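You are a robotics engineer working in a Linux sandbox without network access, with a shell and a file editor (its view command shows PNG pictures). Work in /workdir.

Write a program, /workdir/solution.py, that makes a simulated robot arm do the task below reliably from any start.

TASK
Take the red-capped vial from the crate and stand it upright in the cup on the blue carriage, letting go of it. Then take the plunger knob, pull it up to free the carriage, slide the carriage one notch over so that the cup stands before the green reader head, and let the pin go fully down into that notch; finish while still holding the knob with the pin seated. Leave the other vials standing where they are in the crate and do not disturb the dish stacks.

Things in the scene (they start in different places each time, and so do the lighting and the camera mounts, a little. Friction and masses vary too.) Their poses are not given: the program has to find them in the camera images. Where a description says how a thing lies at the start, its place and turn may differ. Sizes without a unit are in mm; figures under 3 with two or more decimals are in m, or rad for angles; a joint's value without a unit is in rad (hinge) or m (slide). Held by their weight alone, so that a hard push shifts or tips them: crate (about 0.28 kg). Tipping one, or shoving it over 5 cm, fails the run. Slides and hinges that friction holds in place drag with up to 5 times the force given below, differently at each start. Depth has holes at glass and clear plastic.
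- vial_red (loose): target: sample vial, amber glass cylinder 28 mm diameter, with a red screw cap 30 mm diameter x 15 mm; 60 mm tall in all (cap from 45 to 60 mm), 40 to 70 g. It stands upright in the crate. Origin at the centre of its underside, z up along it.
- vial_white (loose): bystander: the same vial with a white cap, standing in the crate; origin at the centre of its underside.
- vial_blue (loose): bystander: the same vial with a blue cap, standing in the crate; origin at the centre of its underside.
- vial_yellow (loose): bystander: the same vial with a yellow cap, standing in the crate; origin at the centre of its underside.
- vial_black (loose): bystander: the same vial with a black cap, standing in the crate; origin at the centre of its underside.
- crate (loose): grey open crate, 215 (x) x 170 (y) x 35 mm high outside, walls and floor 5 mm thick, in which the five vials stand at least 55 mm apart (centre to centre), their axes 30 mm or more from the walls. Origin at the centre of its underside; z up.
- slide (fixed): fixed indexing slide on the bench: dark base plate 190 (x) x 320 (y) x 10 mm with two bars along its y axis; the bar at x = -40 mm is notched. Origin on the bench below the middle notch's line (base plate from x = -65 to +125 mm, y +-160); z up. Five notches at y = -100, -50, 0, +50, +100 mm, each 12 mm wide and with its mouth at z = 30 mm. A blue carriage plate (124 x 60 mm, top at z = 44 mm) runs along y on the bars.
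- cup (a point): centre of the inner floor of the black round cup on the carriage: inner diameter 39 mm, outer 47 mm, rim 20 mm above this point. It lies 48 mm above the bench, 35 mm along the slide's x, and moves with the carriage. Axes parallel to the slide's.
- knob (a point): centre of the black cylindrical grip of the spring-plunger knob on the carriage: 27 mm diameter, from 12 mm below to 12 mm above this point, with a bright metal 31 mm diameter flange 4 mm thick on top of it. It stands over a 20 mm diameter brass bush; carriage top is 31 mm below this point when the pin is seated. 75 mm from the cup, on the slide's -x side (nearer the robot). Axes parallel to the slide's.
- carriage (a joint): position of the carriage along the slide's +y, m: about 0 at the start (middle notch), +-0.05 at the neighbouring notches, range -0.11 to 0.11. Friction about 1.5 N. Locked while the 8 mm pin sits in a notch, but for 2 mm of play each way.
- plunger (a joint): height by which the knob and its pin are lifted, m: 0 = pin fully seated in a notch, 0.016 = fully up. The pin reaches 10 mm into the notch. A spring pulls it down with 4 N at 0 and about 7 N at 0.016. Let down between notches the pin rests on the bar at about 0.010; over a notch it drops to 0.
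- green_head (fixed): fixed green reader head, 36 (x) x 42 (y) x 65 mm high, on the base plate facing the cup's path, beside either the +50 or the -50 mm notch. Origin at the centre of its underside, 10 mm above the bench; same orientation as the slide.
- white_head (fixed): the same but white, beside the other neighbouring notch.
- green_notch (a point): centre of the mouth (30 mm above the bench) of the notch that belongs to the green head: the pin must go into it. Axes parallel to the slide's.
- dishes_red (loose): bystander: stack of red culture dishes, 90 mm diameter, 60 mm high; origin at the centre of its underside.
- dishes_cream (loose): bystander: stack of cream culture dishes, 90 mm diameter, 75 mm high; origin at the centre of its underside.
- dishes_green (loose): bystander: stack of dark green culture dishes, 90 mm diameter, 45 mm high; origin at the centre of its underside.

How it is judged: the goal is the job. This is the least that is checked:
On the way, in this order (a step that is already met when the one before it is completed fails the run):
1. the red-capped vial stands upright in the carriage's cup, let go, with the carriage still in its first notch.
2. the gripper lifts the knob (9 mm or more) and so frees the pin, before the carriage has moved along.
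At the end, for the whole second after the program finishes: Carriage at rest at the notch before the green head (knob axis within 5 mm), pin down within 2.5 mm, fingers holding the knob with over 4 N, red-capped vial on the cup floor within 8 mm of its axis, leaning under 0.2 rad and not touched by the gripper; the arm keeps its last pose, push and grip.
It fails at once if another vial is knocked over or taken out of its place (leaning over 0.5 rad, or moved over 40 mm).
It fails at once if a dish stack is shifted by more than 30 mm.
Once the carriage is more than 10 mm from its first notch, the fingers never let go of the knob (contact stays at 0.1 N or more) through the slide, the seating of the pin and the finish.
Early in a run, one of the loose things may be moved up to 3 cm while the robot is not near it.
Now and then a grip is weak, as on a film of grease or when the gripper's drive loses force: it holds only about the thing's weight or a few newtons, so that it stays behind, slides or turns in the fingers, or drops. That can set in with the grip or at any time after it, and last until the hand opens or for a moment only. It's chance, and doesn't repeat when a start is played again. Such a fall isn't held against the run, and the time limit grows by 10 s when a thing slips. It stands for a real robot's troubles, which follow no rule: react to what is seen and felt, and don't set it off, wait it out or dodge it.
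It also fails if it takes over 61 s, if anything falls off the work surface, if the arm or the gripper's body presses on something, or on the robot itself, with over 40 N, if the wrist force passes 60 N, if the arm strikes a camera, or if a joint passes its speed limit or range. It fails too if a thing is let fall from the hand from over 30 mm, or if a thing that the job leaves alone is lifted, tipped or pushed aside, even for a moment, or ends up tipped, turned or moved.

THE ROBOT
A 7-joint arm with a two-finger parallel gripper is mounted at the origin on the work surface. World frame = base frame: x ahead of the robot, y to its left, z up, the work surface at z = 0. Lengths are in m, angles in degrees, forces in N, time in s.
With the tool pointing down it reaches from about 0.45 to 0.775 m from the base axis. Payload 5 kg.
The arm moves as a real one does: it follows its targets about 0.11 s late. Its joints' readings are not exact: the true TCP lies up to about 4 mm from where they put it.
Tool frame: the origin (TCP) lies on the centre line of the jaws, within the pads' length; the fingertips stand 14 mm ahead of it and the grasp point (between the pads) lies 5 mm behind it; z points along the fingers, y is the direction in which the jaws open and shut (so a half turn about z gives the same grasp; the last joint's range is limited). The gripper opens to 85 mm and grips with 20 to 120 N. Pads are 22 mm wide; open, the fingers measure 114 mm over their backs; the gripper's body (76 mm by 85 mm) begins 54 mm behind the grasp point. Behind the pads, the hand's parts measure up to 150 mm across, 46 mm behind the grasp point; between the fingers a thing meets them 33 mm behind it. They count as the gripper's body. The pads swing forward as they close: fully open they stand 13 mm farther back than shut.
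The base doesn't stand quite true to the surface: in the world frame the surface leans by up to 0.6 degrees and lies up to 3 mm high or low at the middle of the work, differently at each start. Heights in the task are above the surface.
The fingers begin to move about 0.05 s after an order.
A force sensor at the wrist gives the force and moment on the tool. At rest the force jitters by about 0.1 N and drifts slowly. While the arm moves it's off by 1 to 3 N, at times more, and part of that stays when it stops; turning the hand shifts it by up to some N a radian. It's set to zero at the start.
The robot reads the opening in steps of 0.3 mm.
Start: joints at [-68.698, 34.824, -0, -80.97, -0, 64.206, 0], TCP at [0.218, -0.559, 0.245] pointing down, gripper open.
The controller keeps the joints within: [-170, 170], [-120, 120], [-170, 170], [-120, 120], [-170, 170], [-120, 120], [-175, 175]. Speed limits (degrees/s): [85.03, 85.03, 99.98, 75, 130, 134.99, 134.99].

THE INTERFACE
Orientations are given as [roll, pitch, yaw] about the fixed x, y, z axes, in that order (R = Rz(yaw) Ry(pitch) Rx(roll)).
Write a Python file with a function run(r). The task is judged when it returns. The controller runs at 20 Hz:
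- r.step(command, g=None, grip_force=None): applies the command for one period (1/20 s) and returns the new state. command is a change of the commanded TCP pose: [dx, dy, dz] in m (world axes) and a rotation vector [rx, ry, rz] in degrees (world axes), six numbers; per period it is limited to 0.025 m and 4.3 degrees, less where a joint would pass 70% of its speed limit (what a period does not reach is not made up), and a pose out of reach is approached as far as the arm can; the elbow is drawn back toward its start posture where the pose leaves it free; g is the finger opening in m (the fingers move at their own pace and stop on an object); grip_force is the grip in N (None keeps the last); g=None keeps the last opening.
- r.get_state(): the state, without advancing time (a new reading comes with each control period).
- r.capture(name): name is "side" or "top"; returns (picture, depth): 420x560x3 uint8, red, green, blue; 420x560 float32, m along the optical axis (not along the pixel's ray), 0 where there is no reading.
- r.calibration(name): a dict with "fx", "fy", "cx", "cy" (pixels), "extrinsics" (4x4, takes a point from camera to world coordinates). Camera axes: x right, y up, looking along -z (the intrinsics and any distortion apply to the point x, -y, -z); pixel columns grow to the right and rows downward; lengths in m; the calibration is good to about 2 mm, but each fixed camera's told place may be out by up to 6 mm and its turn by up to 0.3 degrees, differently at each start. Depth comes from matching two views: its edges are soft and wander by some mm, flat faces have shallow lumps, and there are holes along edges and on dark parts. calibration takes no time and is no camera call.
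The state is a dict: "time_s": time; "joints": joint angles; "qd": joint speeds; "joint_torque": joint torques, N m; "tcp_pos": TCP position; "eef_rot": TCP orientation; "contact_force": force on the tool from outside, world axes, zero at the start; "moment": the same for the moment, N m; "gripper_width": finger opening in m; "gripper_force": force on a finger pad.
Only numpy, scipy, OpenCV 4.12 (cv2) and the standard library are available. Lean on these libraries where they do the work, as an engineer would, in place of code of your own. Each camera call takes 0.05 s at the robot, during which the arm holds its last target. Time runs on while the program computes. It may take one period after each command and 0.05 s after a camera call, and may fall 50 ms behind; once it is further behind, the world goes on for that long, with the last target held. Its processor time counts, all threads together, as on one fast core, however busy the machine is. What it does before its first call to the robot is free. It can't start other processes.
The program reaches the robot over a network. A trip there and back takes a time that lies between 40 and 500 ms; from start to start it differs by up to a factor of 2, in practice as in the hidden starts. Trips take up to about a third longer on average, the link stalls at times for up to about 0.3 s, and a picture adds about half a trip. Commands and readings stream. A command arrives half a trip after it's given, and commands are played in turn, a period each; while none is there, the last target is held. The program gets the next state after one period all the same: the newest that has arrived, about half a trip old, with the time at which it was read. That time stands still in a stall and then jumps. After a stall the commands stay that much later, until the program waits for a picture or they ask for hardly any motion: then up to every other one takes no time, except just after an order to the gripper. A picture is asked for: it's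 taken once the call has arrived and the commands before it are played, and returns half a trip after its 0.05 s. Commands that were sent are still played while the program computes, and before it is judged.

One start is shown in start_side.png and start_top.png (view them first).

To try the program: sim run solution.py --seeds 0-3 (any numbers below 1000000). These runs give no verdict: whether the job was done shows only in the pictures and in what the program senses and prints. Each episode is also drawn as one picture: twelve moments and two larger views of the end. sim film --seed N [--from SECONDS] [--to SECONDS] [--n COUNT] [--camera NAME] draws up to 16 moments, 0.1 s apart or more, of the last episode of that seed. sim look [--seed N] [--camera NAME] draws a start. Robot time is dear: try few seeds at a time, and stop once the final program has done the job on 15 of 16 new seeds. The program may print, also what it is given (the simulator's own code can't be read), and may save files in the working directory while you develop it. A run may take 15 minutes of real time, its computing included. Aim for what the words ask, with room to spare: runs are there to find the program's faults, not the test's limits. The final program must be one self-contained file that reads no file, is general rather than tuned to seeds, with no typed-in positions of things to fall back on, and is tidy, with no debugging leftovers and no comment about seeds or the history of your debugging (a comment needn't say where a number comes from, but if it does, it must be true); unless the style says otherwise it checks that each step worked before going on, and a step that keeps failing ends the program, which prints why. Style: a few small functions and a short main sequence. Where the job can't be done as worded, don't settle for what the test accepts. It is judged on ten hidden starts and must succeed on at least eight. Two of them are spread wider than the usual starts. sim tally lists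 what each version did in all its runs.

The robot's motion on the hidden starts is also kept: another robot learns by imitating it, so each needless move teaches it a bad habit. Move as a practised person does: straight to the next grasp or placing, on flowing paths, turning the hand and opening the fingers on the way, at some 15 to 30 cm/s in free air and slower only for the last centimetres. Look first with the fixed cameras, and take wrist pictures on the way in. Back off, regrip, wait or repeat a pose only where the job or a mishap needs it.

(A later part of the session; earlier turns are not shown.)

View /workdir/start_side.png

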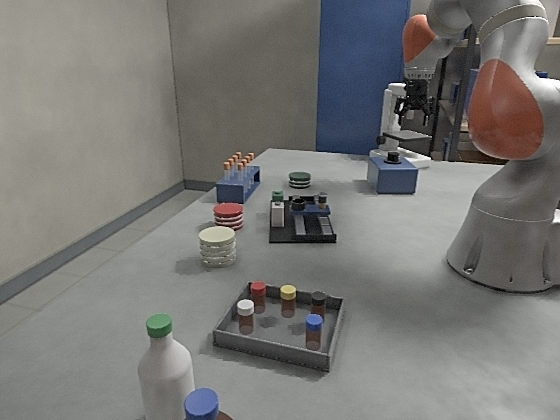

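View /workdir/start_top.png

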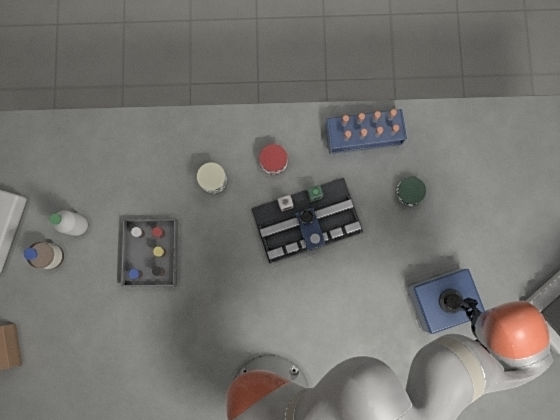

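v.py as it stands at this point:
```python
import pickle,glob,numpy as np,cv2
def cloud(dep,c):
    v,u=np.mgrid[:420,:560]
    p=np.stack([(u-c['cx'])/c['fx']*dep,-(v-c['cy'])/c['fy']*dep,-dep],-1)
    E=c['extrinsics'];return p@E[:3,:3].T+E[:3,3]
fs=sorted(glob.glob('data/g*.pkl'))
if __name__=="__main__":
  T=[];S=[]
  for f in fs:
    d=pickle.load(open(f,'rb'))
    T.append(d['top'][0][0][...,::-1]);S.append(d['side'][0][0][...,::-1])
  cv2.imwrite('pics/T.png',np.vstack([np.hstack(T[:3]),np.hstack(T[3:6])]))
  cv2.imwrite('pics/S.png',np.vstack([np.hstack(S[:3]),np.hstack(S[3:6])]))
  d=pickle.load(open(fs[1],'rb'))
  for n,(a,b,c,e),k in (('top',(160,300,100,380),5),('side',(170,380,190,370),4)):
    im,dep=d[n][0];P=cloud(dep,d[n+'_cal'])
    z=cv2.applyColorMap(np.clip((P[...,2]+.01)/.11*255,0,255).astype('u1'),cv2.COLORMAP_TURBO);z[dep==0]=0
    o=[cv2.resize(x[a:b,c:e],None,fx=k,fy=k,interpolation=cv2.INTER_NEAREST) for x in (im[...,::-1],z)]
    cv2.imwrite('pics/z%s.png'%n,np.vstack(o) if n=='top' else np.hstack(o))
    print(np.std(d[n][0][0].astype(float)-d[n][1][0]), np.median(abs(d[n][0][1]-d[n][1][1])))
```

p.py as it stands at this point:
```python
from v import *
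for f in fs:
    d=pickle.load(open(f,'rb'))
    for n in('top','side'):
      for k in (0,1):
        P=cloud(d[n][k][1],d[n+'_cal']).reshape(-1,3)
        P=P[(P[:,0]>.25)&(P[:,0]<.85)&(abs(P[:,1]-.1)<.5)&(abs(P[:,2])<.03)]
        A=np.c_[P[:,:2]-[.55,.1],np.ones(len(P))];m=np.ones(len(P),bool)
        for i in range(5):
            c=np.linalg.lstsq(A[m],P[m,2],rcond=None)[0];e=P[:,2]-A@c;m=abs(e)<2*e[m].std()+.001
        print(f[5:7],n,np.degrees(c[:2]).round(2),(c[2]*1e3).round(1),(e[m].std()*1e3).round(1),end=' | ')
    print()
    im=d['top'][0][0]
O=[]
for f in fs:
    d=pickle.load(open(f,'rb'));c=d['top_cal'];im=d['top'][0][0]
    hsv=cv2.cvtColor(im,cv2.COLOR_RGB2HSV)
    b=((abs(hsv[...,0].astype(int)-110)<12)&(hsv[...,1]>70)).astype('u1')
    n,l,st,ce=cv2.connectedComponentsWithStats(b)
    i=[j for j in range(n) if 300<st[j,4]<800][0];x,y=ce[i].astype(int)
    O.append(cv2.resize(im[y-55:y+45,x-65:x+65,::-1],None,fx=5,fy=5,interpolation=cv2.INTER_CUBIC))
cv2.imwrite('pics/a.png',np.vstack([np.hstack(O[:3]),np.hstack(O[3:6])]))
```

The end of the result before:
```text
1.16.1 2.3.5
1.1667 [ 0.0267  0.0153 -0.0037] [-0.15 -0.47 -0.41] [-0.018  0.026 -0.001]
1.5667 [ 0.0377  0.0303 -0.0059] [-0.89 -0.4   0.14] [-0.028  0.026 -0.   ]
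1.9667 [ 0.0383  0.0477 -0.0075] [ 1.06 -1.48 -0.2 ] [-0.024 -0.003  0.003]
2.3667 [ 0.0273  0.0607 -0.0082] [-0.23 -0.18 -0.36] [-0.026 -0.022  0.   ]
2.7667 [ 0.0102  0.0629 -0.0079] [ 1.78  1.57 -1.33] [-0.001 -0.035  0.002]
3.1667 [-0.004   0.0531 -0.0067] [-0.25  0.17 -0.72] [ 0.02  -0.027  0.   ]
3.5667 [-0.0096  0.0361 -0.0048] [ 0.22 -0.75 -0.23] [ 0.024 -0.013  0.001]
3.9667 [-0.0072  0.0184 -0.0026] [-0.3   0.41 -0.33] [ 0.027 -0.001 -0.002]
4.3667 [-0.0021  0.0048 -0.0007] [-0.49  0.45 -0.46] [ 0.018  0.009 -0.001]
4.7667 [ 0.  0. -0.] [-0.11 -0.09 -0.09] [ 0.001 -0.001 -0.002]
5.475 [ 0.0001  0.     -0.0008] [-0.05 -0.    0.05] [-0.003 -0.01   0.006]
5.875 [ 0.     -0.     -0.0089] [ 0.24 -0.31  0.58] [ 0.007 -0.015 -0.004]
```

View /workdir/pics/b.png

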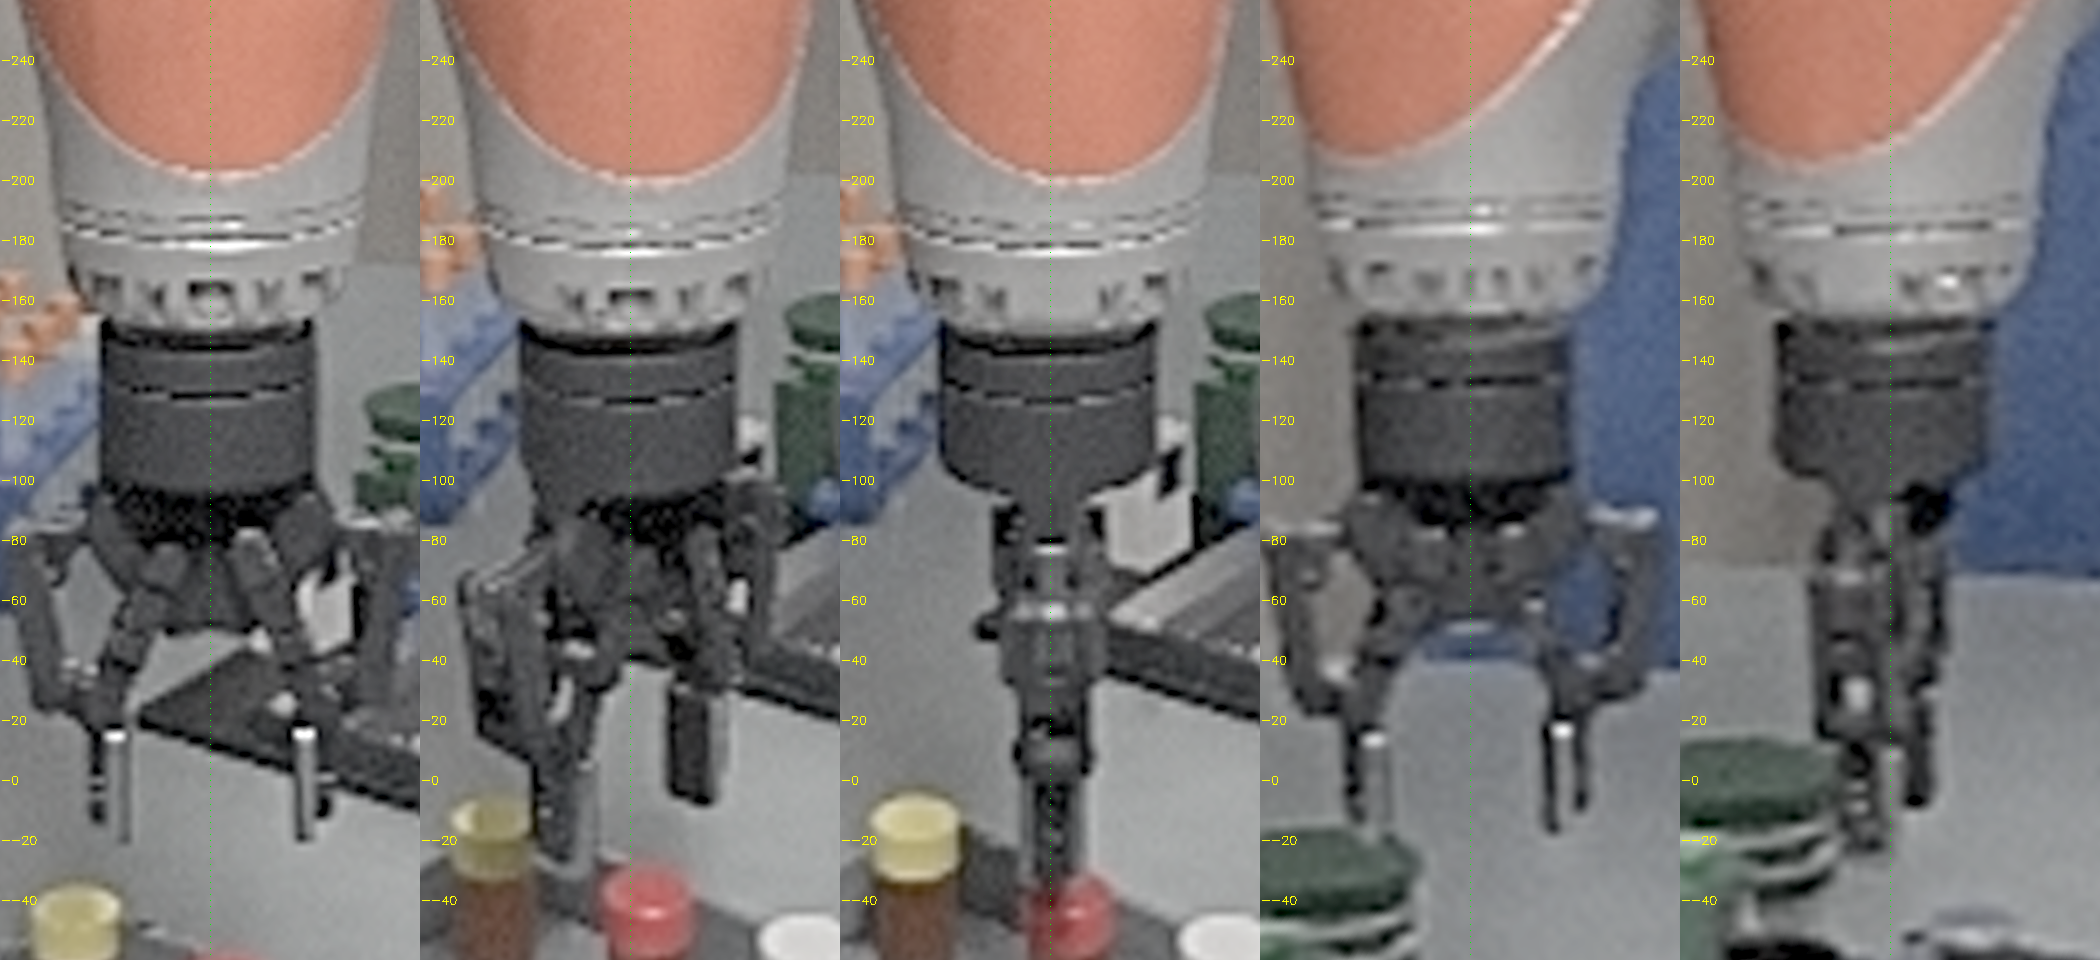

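```bash
cd /workdir; cat > per.py <<'E'
import cv2
import numpy as np
from scipy import ndimage
from scipy.interpolate import BSpline
from scipy.spatial.transform import Rotation

cv2.setNumThreads(1)
MM = 0.001
UP = np.array([0.0, 0.0, 1.0])


class Failure(Exception):
    """A step that cannot be completed."""


def unit(v):
    return v / np.linalg.norm(v)


def turn(yaw):
    return Rotation.from_rotvec(yaw * UP).as_matrix()


# ---------------------------------------------------------------- pictures

class View:
    """One picture with its geometry; `bench` is the work surface as this camera sees it."""

    def __init__(self, r, name, bench=None):
        self.rgb, depth = r.capture(name)
        cal = r.calibration(name)
        pose = np.asarray(cal["extrinsics"])
        self.axes, self.eye = pose[:3, :3] * [1, -1, -1], pose[:3, 3]
        self.focal, self.centre = np.array([cal["fx"], cal["fy"]]), np.array([cal["cx"], cal["cy"]])
        pixels = np.indices(depth.shape)[::-1].transpose(1, 2, 0)
        self.cloud = self.eye + self.ray(pixels) * np.where(depth > 0, depth, np.nan)[..., None]
        self.bench = self.fit_bench() if bench is None else bench
        self.height = self.cloud[..., 2] - self.bench_z(self.cloud)

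    def ray(self, pixel):
        xy = (pixel - self.centre) / self.focal
        return xy @ self.axes[:, :2].T + self.axes[:, 2]

    def project(self, points):
        local = (points - self.eye) @ self.axes
        return local[..., :2] / local[..., 2:] * self.focal + self.centre

    def fit_bench(self):
        points = self.cloud[::3, ::3].reshape(-1, 3)
        points = points[in_work_area(points) & (abs(points[:, 2]) < 0.03)]
        terms, keep = np.c_[points[:, :2], np.ones(len(points))], slice(None)
        for _ in range(5):
            plane = np.linalg.lstsq(terms[keep], points[keep, 2], rcond=None)[0]
            error = abs(points[:, 2] - terms @ plane)
            keep = error < 3 * np.median(error)
        return plane

    def bench_z(self, points):
        return points[..., :2] @ self.bench[:2] + self.bench[2]

    def locate(self, pixel, height):
        """The point seen at a pixel, given its height above the bench."""
        ray, normal = self.ray(pixel), np.r_[-self.bench[:2], 1]
        reach = (height + self.bench[2] - self.eye @ normal) / (ray @ normal)
        return self.eye + ray * np.asarray(reach)[..., None]

    def across(self, point):
        """Two unit vectors square to the line of sight: level, and upward."""
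        sight = unit(point - self.eye)
        level = unit(np.cross(sight, UP))
        return np.array([level, np.cross(level, sight)])

    def blobs(self, mask, height):
        """(centre, short side, long side, direction of the long side) of each patch of a mask."""
        for outline in cv2.findContours(mask.astype(np.uint8), cv2.RETR_EXTERNAL, cv2.CHAIN_APPROX_NONE)[0]:
            points = self.locate(outline[:, 0], height)
            (x, y), size, angle = cv2.minAreaRect(np.float32(points[:, :2] / MM))
            centre = np.array([x * MM, y * MM, points[:, 2].mean()])
            if len(outline) > 8 and in_work_area(centre):
                yield centre, min(size) * MM, max(size) * MM, np.radians(angle + 90 * (size[1] > size[0]))


def in_work_area(points):
    reach = np.hypot(points[..., 0], points[..., 1])
    return (reach > 0.3) & (reach < 0.9) & (points[..., 0] > 0.2) & (abs(points[..., 1]) < 0.6)


def hue_mask(rgb, hue, spread, saturation):
    hsv = cv2.cvtColor(rgb, cv2.COLOR_RGB2HSV).astype(int)
    return (abs((hsv[..., 0] - hue + 90) % 180 - 90) <= spread) & (hsv[..., 1] > saturation) & (hsv[..., 2] > 40)


def box(x0, x1, y0, y1, z0, z1):
    return np.array([[x, y, z] for z in (z0, z1) for x in (x0, x1) for y in (y0, y1)]) * MM


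def cylinder(x, diameter, z0, z1):
    angles = np.linspace(0, 2 * np.pi, 20, endpoint=False)
    return np.array([[x + diameter / 2 * np.cos(a), diameter / 2 * np.sin(a), z] for z in (z0, z1) for a in angles]) * MM


def match(view, image, solids, pose, freedoms, window=None, backdrop=None):
    """Refine a pose (x, y, z, yaw) along `freedoms` until the painted solids explain the image best.

    The solids are convex and painted in order, each in the flat colour that suits the image.
    Returns the pose and the share of the image's variance that the solids explain.
    """
    fine = 4
    pixels = lambda points, p: view.project(points @ turn(p[3]).T + p[:3])
    corners = pixels(np.vstack(solids) if window is None else window, pose)
    margin = 4 if window is None else 0
    low = np.maximum(corners.min(0).astype(int) - margin, 0)
    high = np.minimum(corners.max(0).astype(int) + margin + 1, image.shape[1::-1])
    (width, height), crop = high - low, np.s_[low[1]:high[1], low[0]:high[0]]
    soften = lambda a: cv2.GaussianBlur(np.float32(a), (0, 0), 0.8).reshape(width * height, -1)
    seen = soften(image[crop])

    def paint(p):
        labels = np.zeros((height * fine, width * fine), np.uint8)
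        for label, solid in enumerate(solids, 1):
            outline = ((pixels(solid, p) - low + 0.5) * fine - 0.5) * 16
            cv2.fillConvexPoly(labels, cv2.convexHull(np.int32(outline.round())), label, shift=4)
        return labels

    def blend(labels, colours):
        table = np.zeros((256, 1), np.float32)
        layers = []
        for channel in colours.T:
            table[:len(channel), 0] = channel
            layers.append(cv2.resize(cv2.LUT(labels, table), (width, height), interpolation=cv2.INTER_AREA))
        return soften(np.dstack(layers))

    def render(p, colours):
        labels = paint(p)
        picture = blend(labels, colours)
        if backdrop is not None:
            bare = cv2.resize(np.float32(labels == 0), (width, height), interpolation=cv2.INTER_AREA)
            picture += soften(bare[..., None] * backdrop[crop])
        return picture

    target = seen if backdrop is None else None
    for _ in range(8):
        labels = paint(pose)[fine // 2::fine, fine // 2::fine].ravel()
        rest = np.float32(image[crop]).reshape(width * height, -1)
        if backdrop is not None:
            rest = rest - (labels == 0)[:, None] * backdrop[crop].reshape(rest.shape)
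        count = np.maximum(np.bincount(labels, minlength=len(solids) + 1), 1)
        colours = np.array([np.bincount(labels, channel, len(count)) / count for channel in rest.T]).T
        error = (seen - render(pose, colours)).ravel()
        slopes = np.array([(render(pose + f, colours) - render(pose - f, colours)).ravel() / 2 for f in freedoms])
        step = np.clip(np.linalg.lstsq(slopes @ slopes.T, slopes @ error, rcond=None)[0], -3, 3)
        pose = pose + step @ freedoms
        if abs(step).max() < 0.1:
            break
    match.dbg=(seen.reshape(height,width,-1),render(pose,colours).reshape(height,width,-1),_)
    return pose, 1 - error.var() / seen.var(0).mean()


LEVEL = np.array([[MM, 0, 0, 0], [0, MM, 0, 0], [0, 0, 0, 0.01]])
E
cat > t1.py <<'E'
from per import *
import pickle,glob,time
class F:
    def __init__(s,d,k=0): s.d=d;s.k=k
    def capture(s,n): return s.d[n][s.k]
    def calibration(s,n): return s.d[n+'_cal']
fs=sorted(glob.glob('data/g*.pkl'))
def model(bx=35,bw=12,L=150,c0=-64,hx=103,nw=12):
    S=[box(-65,125,-160,160,0,10),box(bx-bw,bx+bw,-L,L,30,30)]
    S+=[box(-40-nw,-40+nw,a,b,30,30) for a,b in((-L,-106),(-94,-56),(-44,44),(56,94),(106,L))]
    S+=[box(c0,c0+124,-30,30,36,44),cylinder(35,47,44,68),cylinder(-40,27,63,87),cylinder(-40,31,89,91)]
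    S+=[box(hx-18,hx+18,y-21,y+21,10,75) for y in(-50,50)]
    return S
if __name__=='__main__':
  O=[];D=[]
  for f in fs:
    d=pickle.load(open(f,'rb'));t=time.process_time();top=View(F(d),'top');t1=time.process_time()
    for c,a,b,ang in top.blobs(hue_mask(top.rgb,110,12,70),.044):
        if .045<a<.075 and .09<b<.14:
            ang=(ang+np.pi/2)%np.pi-np.pi/2;p0=np.r_[c-.044*UP,ang]
            p,q=match(top,top.rgb,model(),p0,LEVEL)
            print(a.__round__(3),round(b,3),p0.round(4),p.round(4),q,match.dbg[2],t1-t,time.process_time()-t1);D.append((top,p))
            A,B,_=match.dbg;O.append(cv2.resize(np.hstack([A,B,128+A-B]).clip(0,255).astype('u1')[...,::-1],(1500,400)))
  cv2.imwrite('pics/a.png',np.vstack(O[:4]))
  base=dict(bx=35,bw=12,L=150,c0=-64,hx=103,nw=12)
  for k in base:
    print(k,[(base[k]+e,round(np.mean([match(t,t.rgb,model(**{**base,k:base[k]+e}),p,LEVEL)[1] for t,p in D]),4).item()) for e in(-4,-2,-1,0,1,2,4)])
E
python3 t1.py
```

View /workdir/pics/a.png

```text
0.069 0.093 [ 0.4858 -0.2067  0.0097 -0.3539] [ 0.5049 -0.2133  0.0097 -0.2931] 0.87164724 7 0.023930666999999906 0.077973823
0.068 0.091 [ 0.4145 -0.2104 -0.012  -0.2614] [ 0.4337 -0.217  -0.012  -0.2486] 0.7080087 7 0.021305271000000126 0.0539476029999999
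0.067 0.095 [ 0.4044 -0.2294  0.0015  0.0105] [ 0.422  -0.2283  0.0015  0.047 ] 0.84814256 7 0.017189789999999983 0.06207851600000014
0.071 0.097 [ 0.5565 -0.0406 -0.006  -0.0174] [ 0.5758 -0.045  -0.006  -0.1329] 0.86311275 7 0.016141023000000088 0.05290975100000006
bx [(31, 0.8115000128746033), (33, 0.8398000001907349), (34, 0.8475000262260437), (35, 0.8492000102996826), (36, 0.8464000225067139), (37, 0.8389999866485596), (39, 0.8094000220298767)]
bw [(8, 0.802299976348877), (10, 0.8392999768257141), (11, 0.8482000231742859), (12, 0.8492000102996826), (13, 0.8435999751091003), (14, 0.8321999907493591), (16, 0.7962999939918518)]
L [(146, 0.8206999897956848), (148, 0.8355000019073486), (149, 0.8424000144004822), (150, 0.8492000102996826), (151, 0.855400025844574), (152, 0.8605999946594238), (154, 0.8668000102043152)]
c0 [(-68, 0.8493000268936157), (-66, 0.8490999937057495), (-65, 0.8492000102996826), (-64, 0.8492000102996826), (-63, 0.8490999937057495), (-62, 0.8486999869346619), (-60, 0.8475000262260437)]
hx [(99, 0.8424000144004822), (101, 0.8468999862670898), (102, 0.8483999967575073), (103, 0.8492000102996826), (104, 0.8497999906539917), (105, 0.8497999906539917), (107, 0.8490999937057495)]
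nw [(8, 0.8116999864578247), (10, 0.8418999910354614), (11, 0.8489999771118164), (12, 0.8492000102996826), (13, 0.8439000248908997), (14, 0.8341000080108643), (16, 0.8047000169754028)]
```

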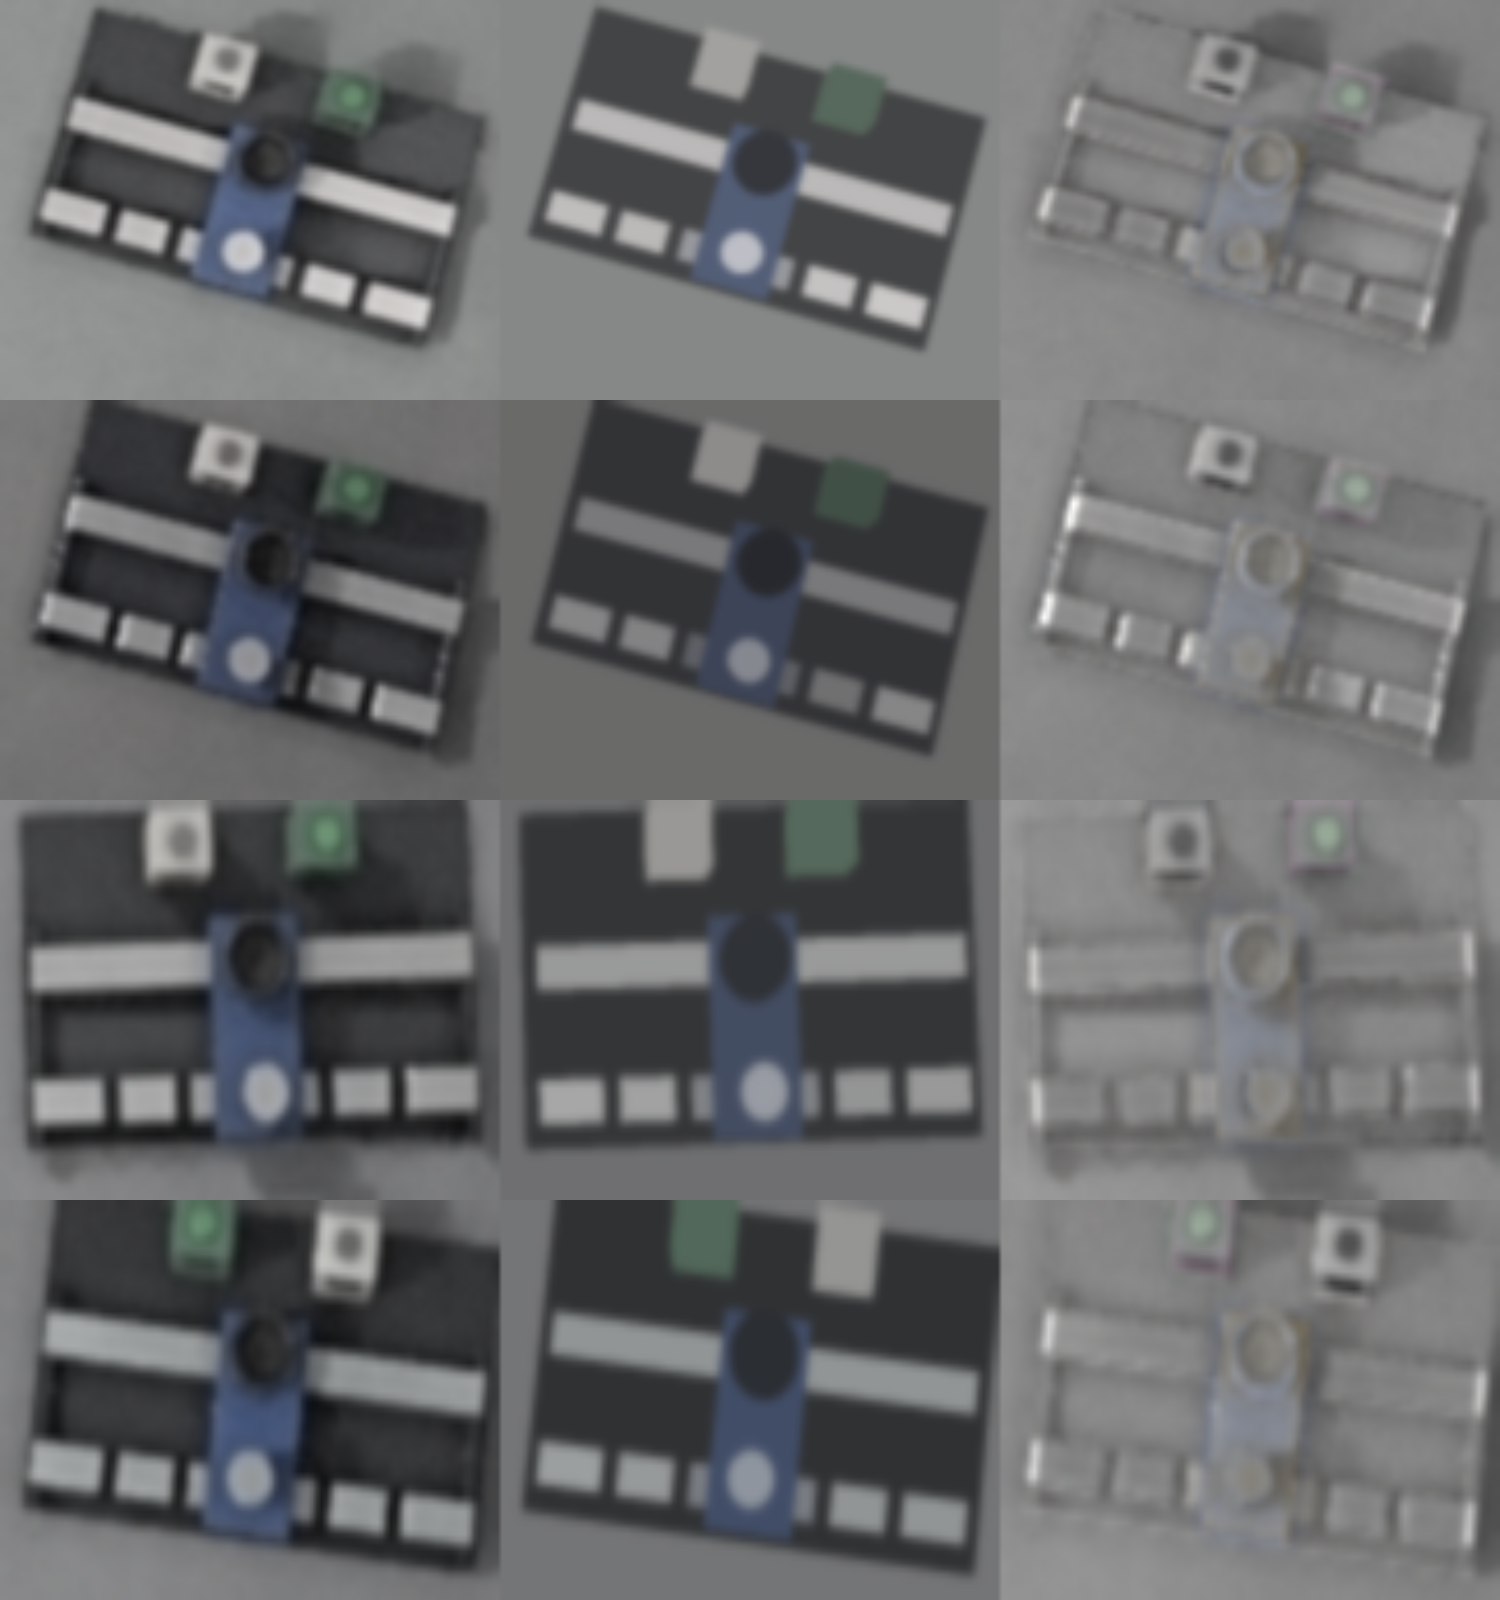

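```bash
cd /workdir; python3 - <<'E'
s=open('per.py').read()
i=s.index('def match(')
s=s[:i]+'''def match(view, image, solids, pose, freedoms, window=None, backdrop=None):
    """Refine a pose (x, y, z, yaw) along `freedoms` until the painted solids explain the image best.

    The solids are convex and painted in order, each in the mean colour of the pixels it covers.
    Returns the pose and the share of the image's variance that is explained.
    """
    fine = 4
    pixels = lambda points, p: view.project(points @ turn(p[3]).T + p[:3])
    corners = pixels(np.vstack(solids) if window is None else window, pose)
    low = np.clip(corners.min(0).astype(int) - 4, 0, np.array(image.shape[1::-1]) - 4)
    high = np.clip(corners.max(0).astype(int) + 5, low + 4, image.shape[1::-1])
    crop = np.s_[low[1]:high[1], low[0]:high[0]]
    enlarge = lambda a: np.atleast_3d(cv2.resize(a[crop], None, fx=fine, fy=fine, interpolation=cv2.INTER_NEAREST))
    shrink = lambda a: cv2.GaussianBlur(np.float32(cv2.resize(a, high - low, interpolation=cv2.INTER_AREA)), (0, 0), 0.8)

    def paint(canvas, p, colours):
        for solid, colour in zip(solids, colours):
            outline = ((pixels(solid, p) - low + 0.5) * fine - 0.5) * 16
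            cv2.fillConvexPoly(canvas, cv2.convexHull(np.int32(outline.round())), colour, shift=4)
        return canvas

    large = enlarge(image)
    seen = shrink(large)
    for _ in range(15):
        labels = paint(np.zeros(large.shape[:2], np.uint8), pose, range(1, len(solids) + 1))
        colours = [cv2.mean(large, np.uint8(labels == n)) for n in range(len(solids) + 1)]
        ground = cv2.add(np.zeros_like(large), colours[0]) if backdrop is None else enlarge(backdrop)
        render = lambda p: shrink(paint(ground.copy(), p, colours[1:]))
        error = (seen - render(pose)).ravel()
        slopes = np.array([(render(pose + f) - render(pose - f)).ravel() / 2 for f in freedoms])
        step = np.clip(np.linalg.lstsq(slopes @ slopes.T, slopes @ error, rcond=None)[0], -4, 4)
        pose = pose + step @ freedoms
        if abs(step).max() < 0.1:
            break
    match.dbg=(seen,render(pose),_)
    return pose, 1 - error.var() / (seen.var(axis=(0, 1)).mean() + 1e-6)


LEVEL = np.array([[MM, 0, 0, 0], [0, MM, 0, 0], [0, 0, 0, 0.01]])

def sideways(view, point):
    return np.c_[view.across(point) * MM, [0, 0]]

def redness(view):
    return cv2.subtract(view.rgb[..., 0], view.rgb[..., 1])

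def edge_direction(view, centre):
    u, v = view.project(centre).astype(int)
    patch = np.float32(view.rgb[max(v - 25, 0):v + 25, max(u - 45, 0):u + 45, 1])
    slope = cv2.Scharr(patch, -1, 1, 0) + 1j * cv2.Scharr(patch, -1, 0, 1)
    angle = np.angle((slope ** 2).sum()) / 2
    ends = view.locate(np.array([[u, v], [u + np.cos(angle), v + np.sin(angle)]]), 0.03)
    step = ends[1] - ends[0]
    return np.arctan(step[1] / step[0])
'''
open('per.py','w').write(s)
E
cat > t1.py <<'E'
from per import *
import pickle,glob,time
class F:
    def __init__(s,d,k=0): s.d=d;s.k=k
    def capture(s,n): return s.d[n][s.k]
    def calibration(s,n): return s.d[n+'_cal']
fs=sorted(glob.glob('data/g*.pkl'))
def model(L=156,c0=-64,hx=104,cy=0,zb=10,zc=34):
    S=[box(-65,125,-160,160,0,10),box(23,47,-L,L,zb,30),box(23,47,-L,L,30,30)]
    S+=[box(-52,-28,-L,L,zb,30)]+[box(-52,-28,a,b,30,30) for a,b in((-L,-106),(-94,-56),(-44,44),(56,94),(106,L))]
    S+=[box(hx-18,hx+18,y-21,y+21,10,75) for y in(-50,50)]
    S+=[a+[0,cy*MM,0] for a in [box(c0,c0+124,-30,30,zc,44),cylinder(35,47,44,68),cylinder(-40,20,44,60),cylinder(-40,27,63,87),cylinder(-40,31,90,91)]]
    return S
def show(w=1500,h=400):
    A,B,_=match.dbg;A=np.atleast_3d(A)*np.ones(3);B=np.atleast_3d(B)*np.ones(3);return cv2.resize(np.hstack([A,B,128+A-B]).clip(0,255).astype('u1')[...,::-1],(w,h))
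VIAL=[cylinder(0,28,-60,-15),cylinder(0,30,-15,0),cylinder(0,30,0,0)]
if __name__=='__main__':
  O=[];D=[];O2=[];D2=[]
  for f in fs:
   for k in (0,1):
    d=pickle.load(open(f,'rb'));top=View(F(d,k),'top');side=View(F(d,k),'side');t1=time.process_time()
    for c,a,b,ang in top.blobs(hue_mask(top.rgb,110,12,60),.044):
        if .045<a<.085 and .07<b<.15:
            ang=edge_direction(top,c);p0=np.r_[c-.044*UP+turn(ang)@[.012,0,0],ang]
            p,q=match(top,top.rgb,model(),p0,LEVEL)
            print(f[5:7],(p-p0).round(4),p.round(4),round(q,2),match.dbg[2],round(time.process_time()-t1,2),end=' ');D.append((top,p))
            p1=p.copy();p1[2]=side.bench_z(p)
            ps,q=match(side,side.rgb,model(),p1,LEVEL[:2]);print('side',((ps-p)*1e3).round(1),round(q,2),match.dbg[2],end=' ');D2.append((side,ps))
            if k:O.append(show(1500,270))
    for c,a,b,ang in top.blobs(hue_mask(top.rgb,0,6,90),.065):
        if .02<a and b<.045:
            v,q=match(top,redness(top),VIAL,np.r_[c,0],LEVEL[:2]);o=show(750,250)
            p1=v.copy();p1[2]=side.bench_z(v)+.065
            vs,q2=match(side,redness(side),VIAL,p1,LEVEL[:2]);print('vial',v[:2].round(4),((vs-v)*1e3).round(1),round(q,2),round(q2,2))
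            if k:O2.append(np.hstack([o,show(750,250)]))
  cv2.imwrite('pics/a.png',np.vstack(O));cv2.imwrite('pics/b.png',np.vstack(O2))
  base=dict(L=156,c0=-64,hx=104,zb=10,zc=34)
  for DD,fr in((D,LEVEL),(D2,LEVEL[:2])):
   for k in base:
    print(k,[(base[k]+e,round(float(np.mean([match(t,t.rgb,model(**{**base,k:base[k]+e}),p,fr)[1] for t,p in DD[::2]])),4)) for e in(-4,-2,0,2,4)])
  for t,p in D[::2]: print([round(float(match(t,t.rgb,model(cy=e),p,LEVEL)[1]),4) for e in(-2,-1,0,1,2)])
E
python3 t1.py
```

View /workdir/pics/a.png

View /workdir/pics/b.png

```text
g0 [0.0082 0.0011 0.     0.0147] [ 0.5064 -0.117  -0.0007  0.27  ] 0.82 3 0.03 side [  3.1 -17.2  -2.    0. ] 0.77 14 g0 [0.0082 0.0015 0.     0.0148] [ 0.5065 -0.1169 -0.001   0.2704] 0.82 3 0.04 side [  3.  -15.9  -1.8   0. ] 0.77 5 g1 [ 0.0054 -0.0016  0.      0.0057] [ 0.5051 -0.2132  0.0097 -0.2932] 0.87 3 0.04 side [ -4.9  -1.4 -12.6   0. ] 0.75 14 vial [0.5212 0.2171] [ -6.4   1.6 -12.5   0. ] 0.94 0.92
g1 [ 0.005  -0.0018  0.      0.0073] [ 0.5052 -0.2132  0.0095 -0.2931] 0.87 3 0.04 side [ -5.5  -1.1 -12.    0. ] 0.75 14 vial [0.5212 0.2171] [ -6.5   1.8 -12.2   0. ] 0.94 0.92
g2 [ 0.0049 -0.0034  0.      0.001 ] [ 0.4349 -0.2162 -0.012  -0.2465] 0.85 2 0.03 side [-1.3  6.   8.9  0. ] 0.75 2 vial [0.6439 0.2299] [-5.3  5.8  9.3  0. ] 0.94 0.92
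g2 [ 0.0079 -0.0042  0.      0.0078] [ 0.4348 -0.2162 -0.0115 -0.2467] 0.85 3 0.03 side [-1.6  5.5  8.3  0. ] 0.74 14 g3 [-0.0125 -0.0001  0.      0.0134] [ 0.422  -0.2285  0.0016  0.046 ] 0.88 4 0.04 side [-2.2  9.8  1.7  0. ] 0.79 4 g3 [-0.011   0.      0.      0.0137] [ 0.4219 -0.2285  0.0021  0.0463] 0.88 4 0.05 side [-2.2  9.9  1.2  0. ] 0.79 4 g4 [ 0.0083 -0.0012  0.     -0.0023] [ 0.5198 -0.1193 -0.0023 -0.2575] 0.83 3 0.04 side [ 8.2 -5.9 -4.2  0. ] 0.66 11 vial [0.4598 0.32  ] [ 5.7 -7.5 -3.8  0. ] 0.94 0.92
g4 [ 0.0077 -0.0009  0.     -0.0016] [ 0.5197 -0.1193 -0.0021 -0.2575] 0.83 3 0.04 side [ 8.5 -7.1 -5.1  0. ] 0.66 7 vial [0.4598 0.32  ] [ 5.7 -7.6 -3.8  0. ] 0.94 0.92
g5 [-0.0095 -0.0015  0.     -0.0138] [ 0.576  -0.0449 -0.0059 -0.1332] 0.87 4 0.05 side [-2.5  2.8  9.   0. ] 0.56 12 g5 [-0.0094 -0.0015  0.     -0.0118] [ 0.576  -0.0449 -0.0059 -0.1332] 0.87 4 0.05 side [-2.8  2.9  9.3  0. ] 0.56 9 L [(152, 0.8477), (154, 0.8532), (156, 0.852), (158, 0.8457), (160, 0.8395)]
c0 [(-68, 0.8522), (-66, 0.852), (-64, 0.852), (-62, 0.8514), (-60, 0.8501)]
hx [(100, 0.848), (102, 0.8508), (104, 0.852), (106, 0.8515), (108, 0.8493)]
zb [(6, 0.8518), (8, 0.8519), (10, 0.852), (12, 0.8521), (14, 0.8523)]
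zc [(30, 0.852), (32, 0.852), (34, 0.852), (36, 0.8521), (38, 0.8521)]
L [(152, 0.706), (154, 0.7072), (156, 0.7094), (158, 0.7111), (160, 0.7134)]
c0 [(-68, 0.7088), (-66, 0.7091), (-64, 0.7094), (-62, 0.7096), (-60, 0.7087)]
hx [(100, 0.7116), (102, 0.7124), (104, 0.7094), (106, 0.7013), (108, 0.6941)]
zb [(6, 0.7075), (8, 0.7082), (10, 0.7094), (12, 0.7108), (14, 0.7124)]
zc [(30, 0.7076), (32, 0.7092), (34, 0.7094), (36, 0.7088), (38, 0.7075)]
[0.8159, 0.8181, 0.8195, 0.8191, 0.8181]
[0.8769, 0.877, 0.8756, 0.8733, 0.8697]
[0.8508, 0.8512, 0.8491, 0.8471, 0.8444]
[0.864, 0.8641, 0.8621, 0.8594, 0.8557]
[0.835, 0.836, 0.8356, 0.8335, 0.8317]
[0.8664, 0.8691, 0.8701, 0.8699, 0.869]
```

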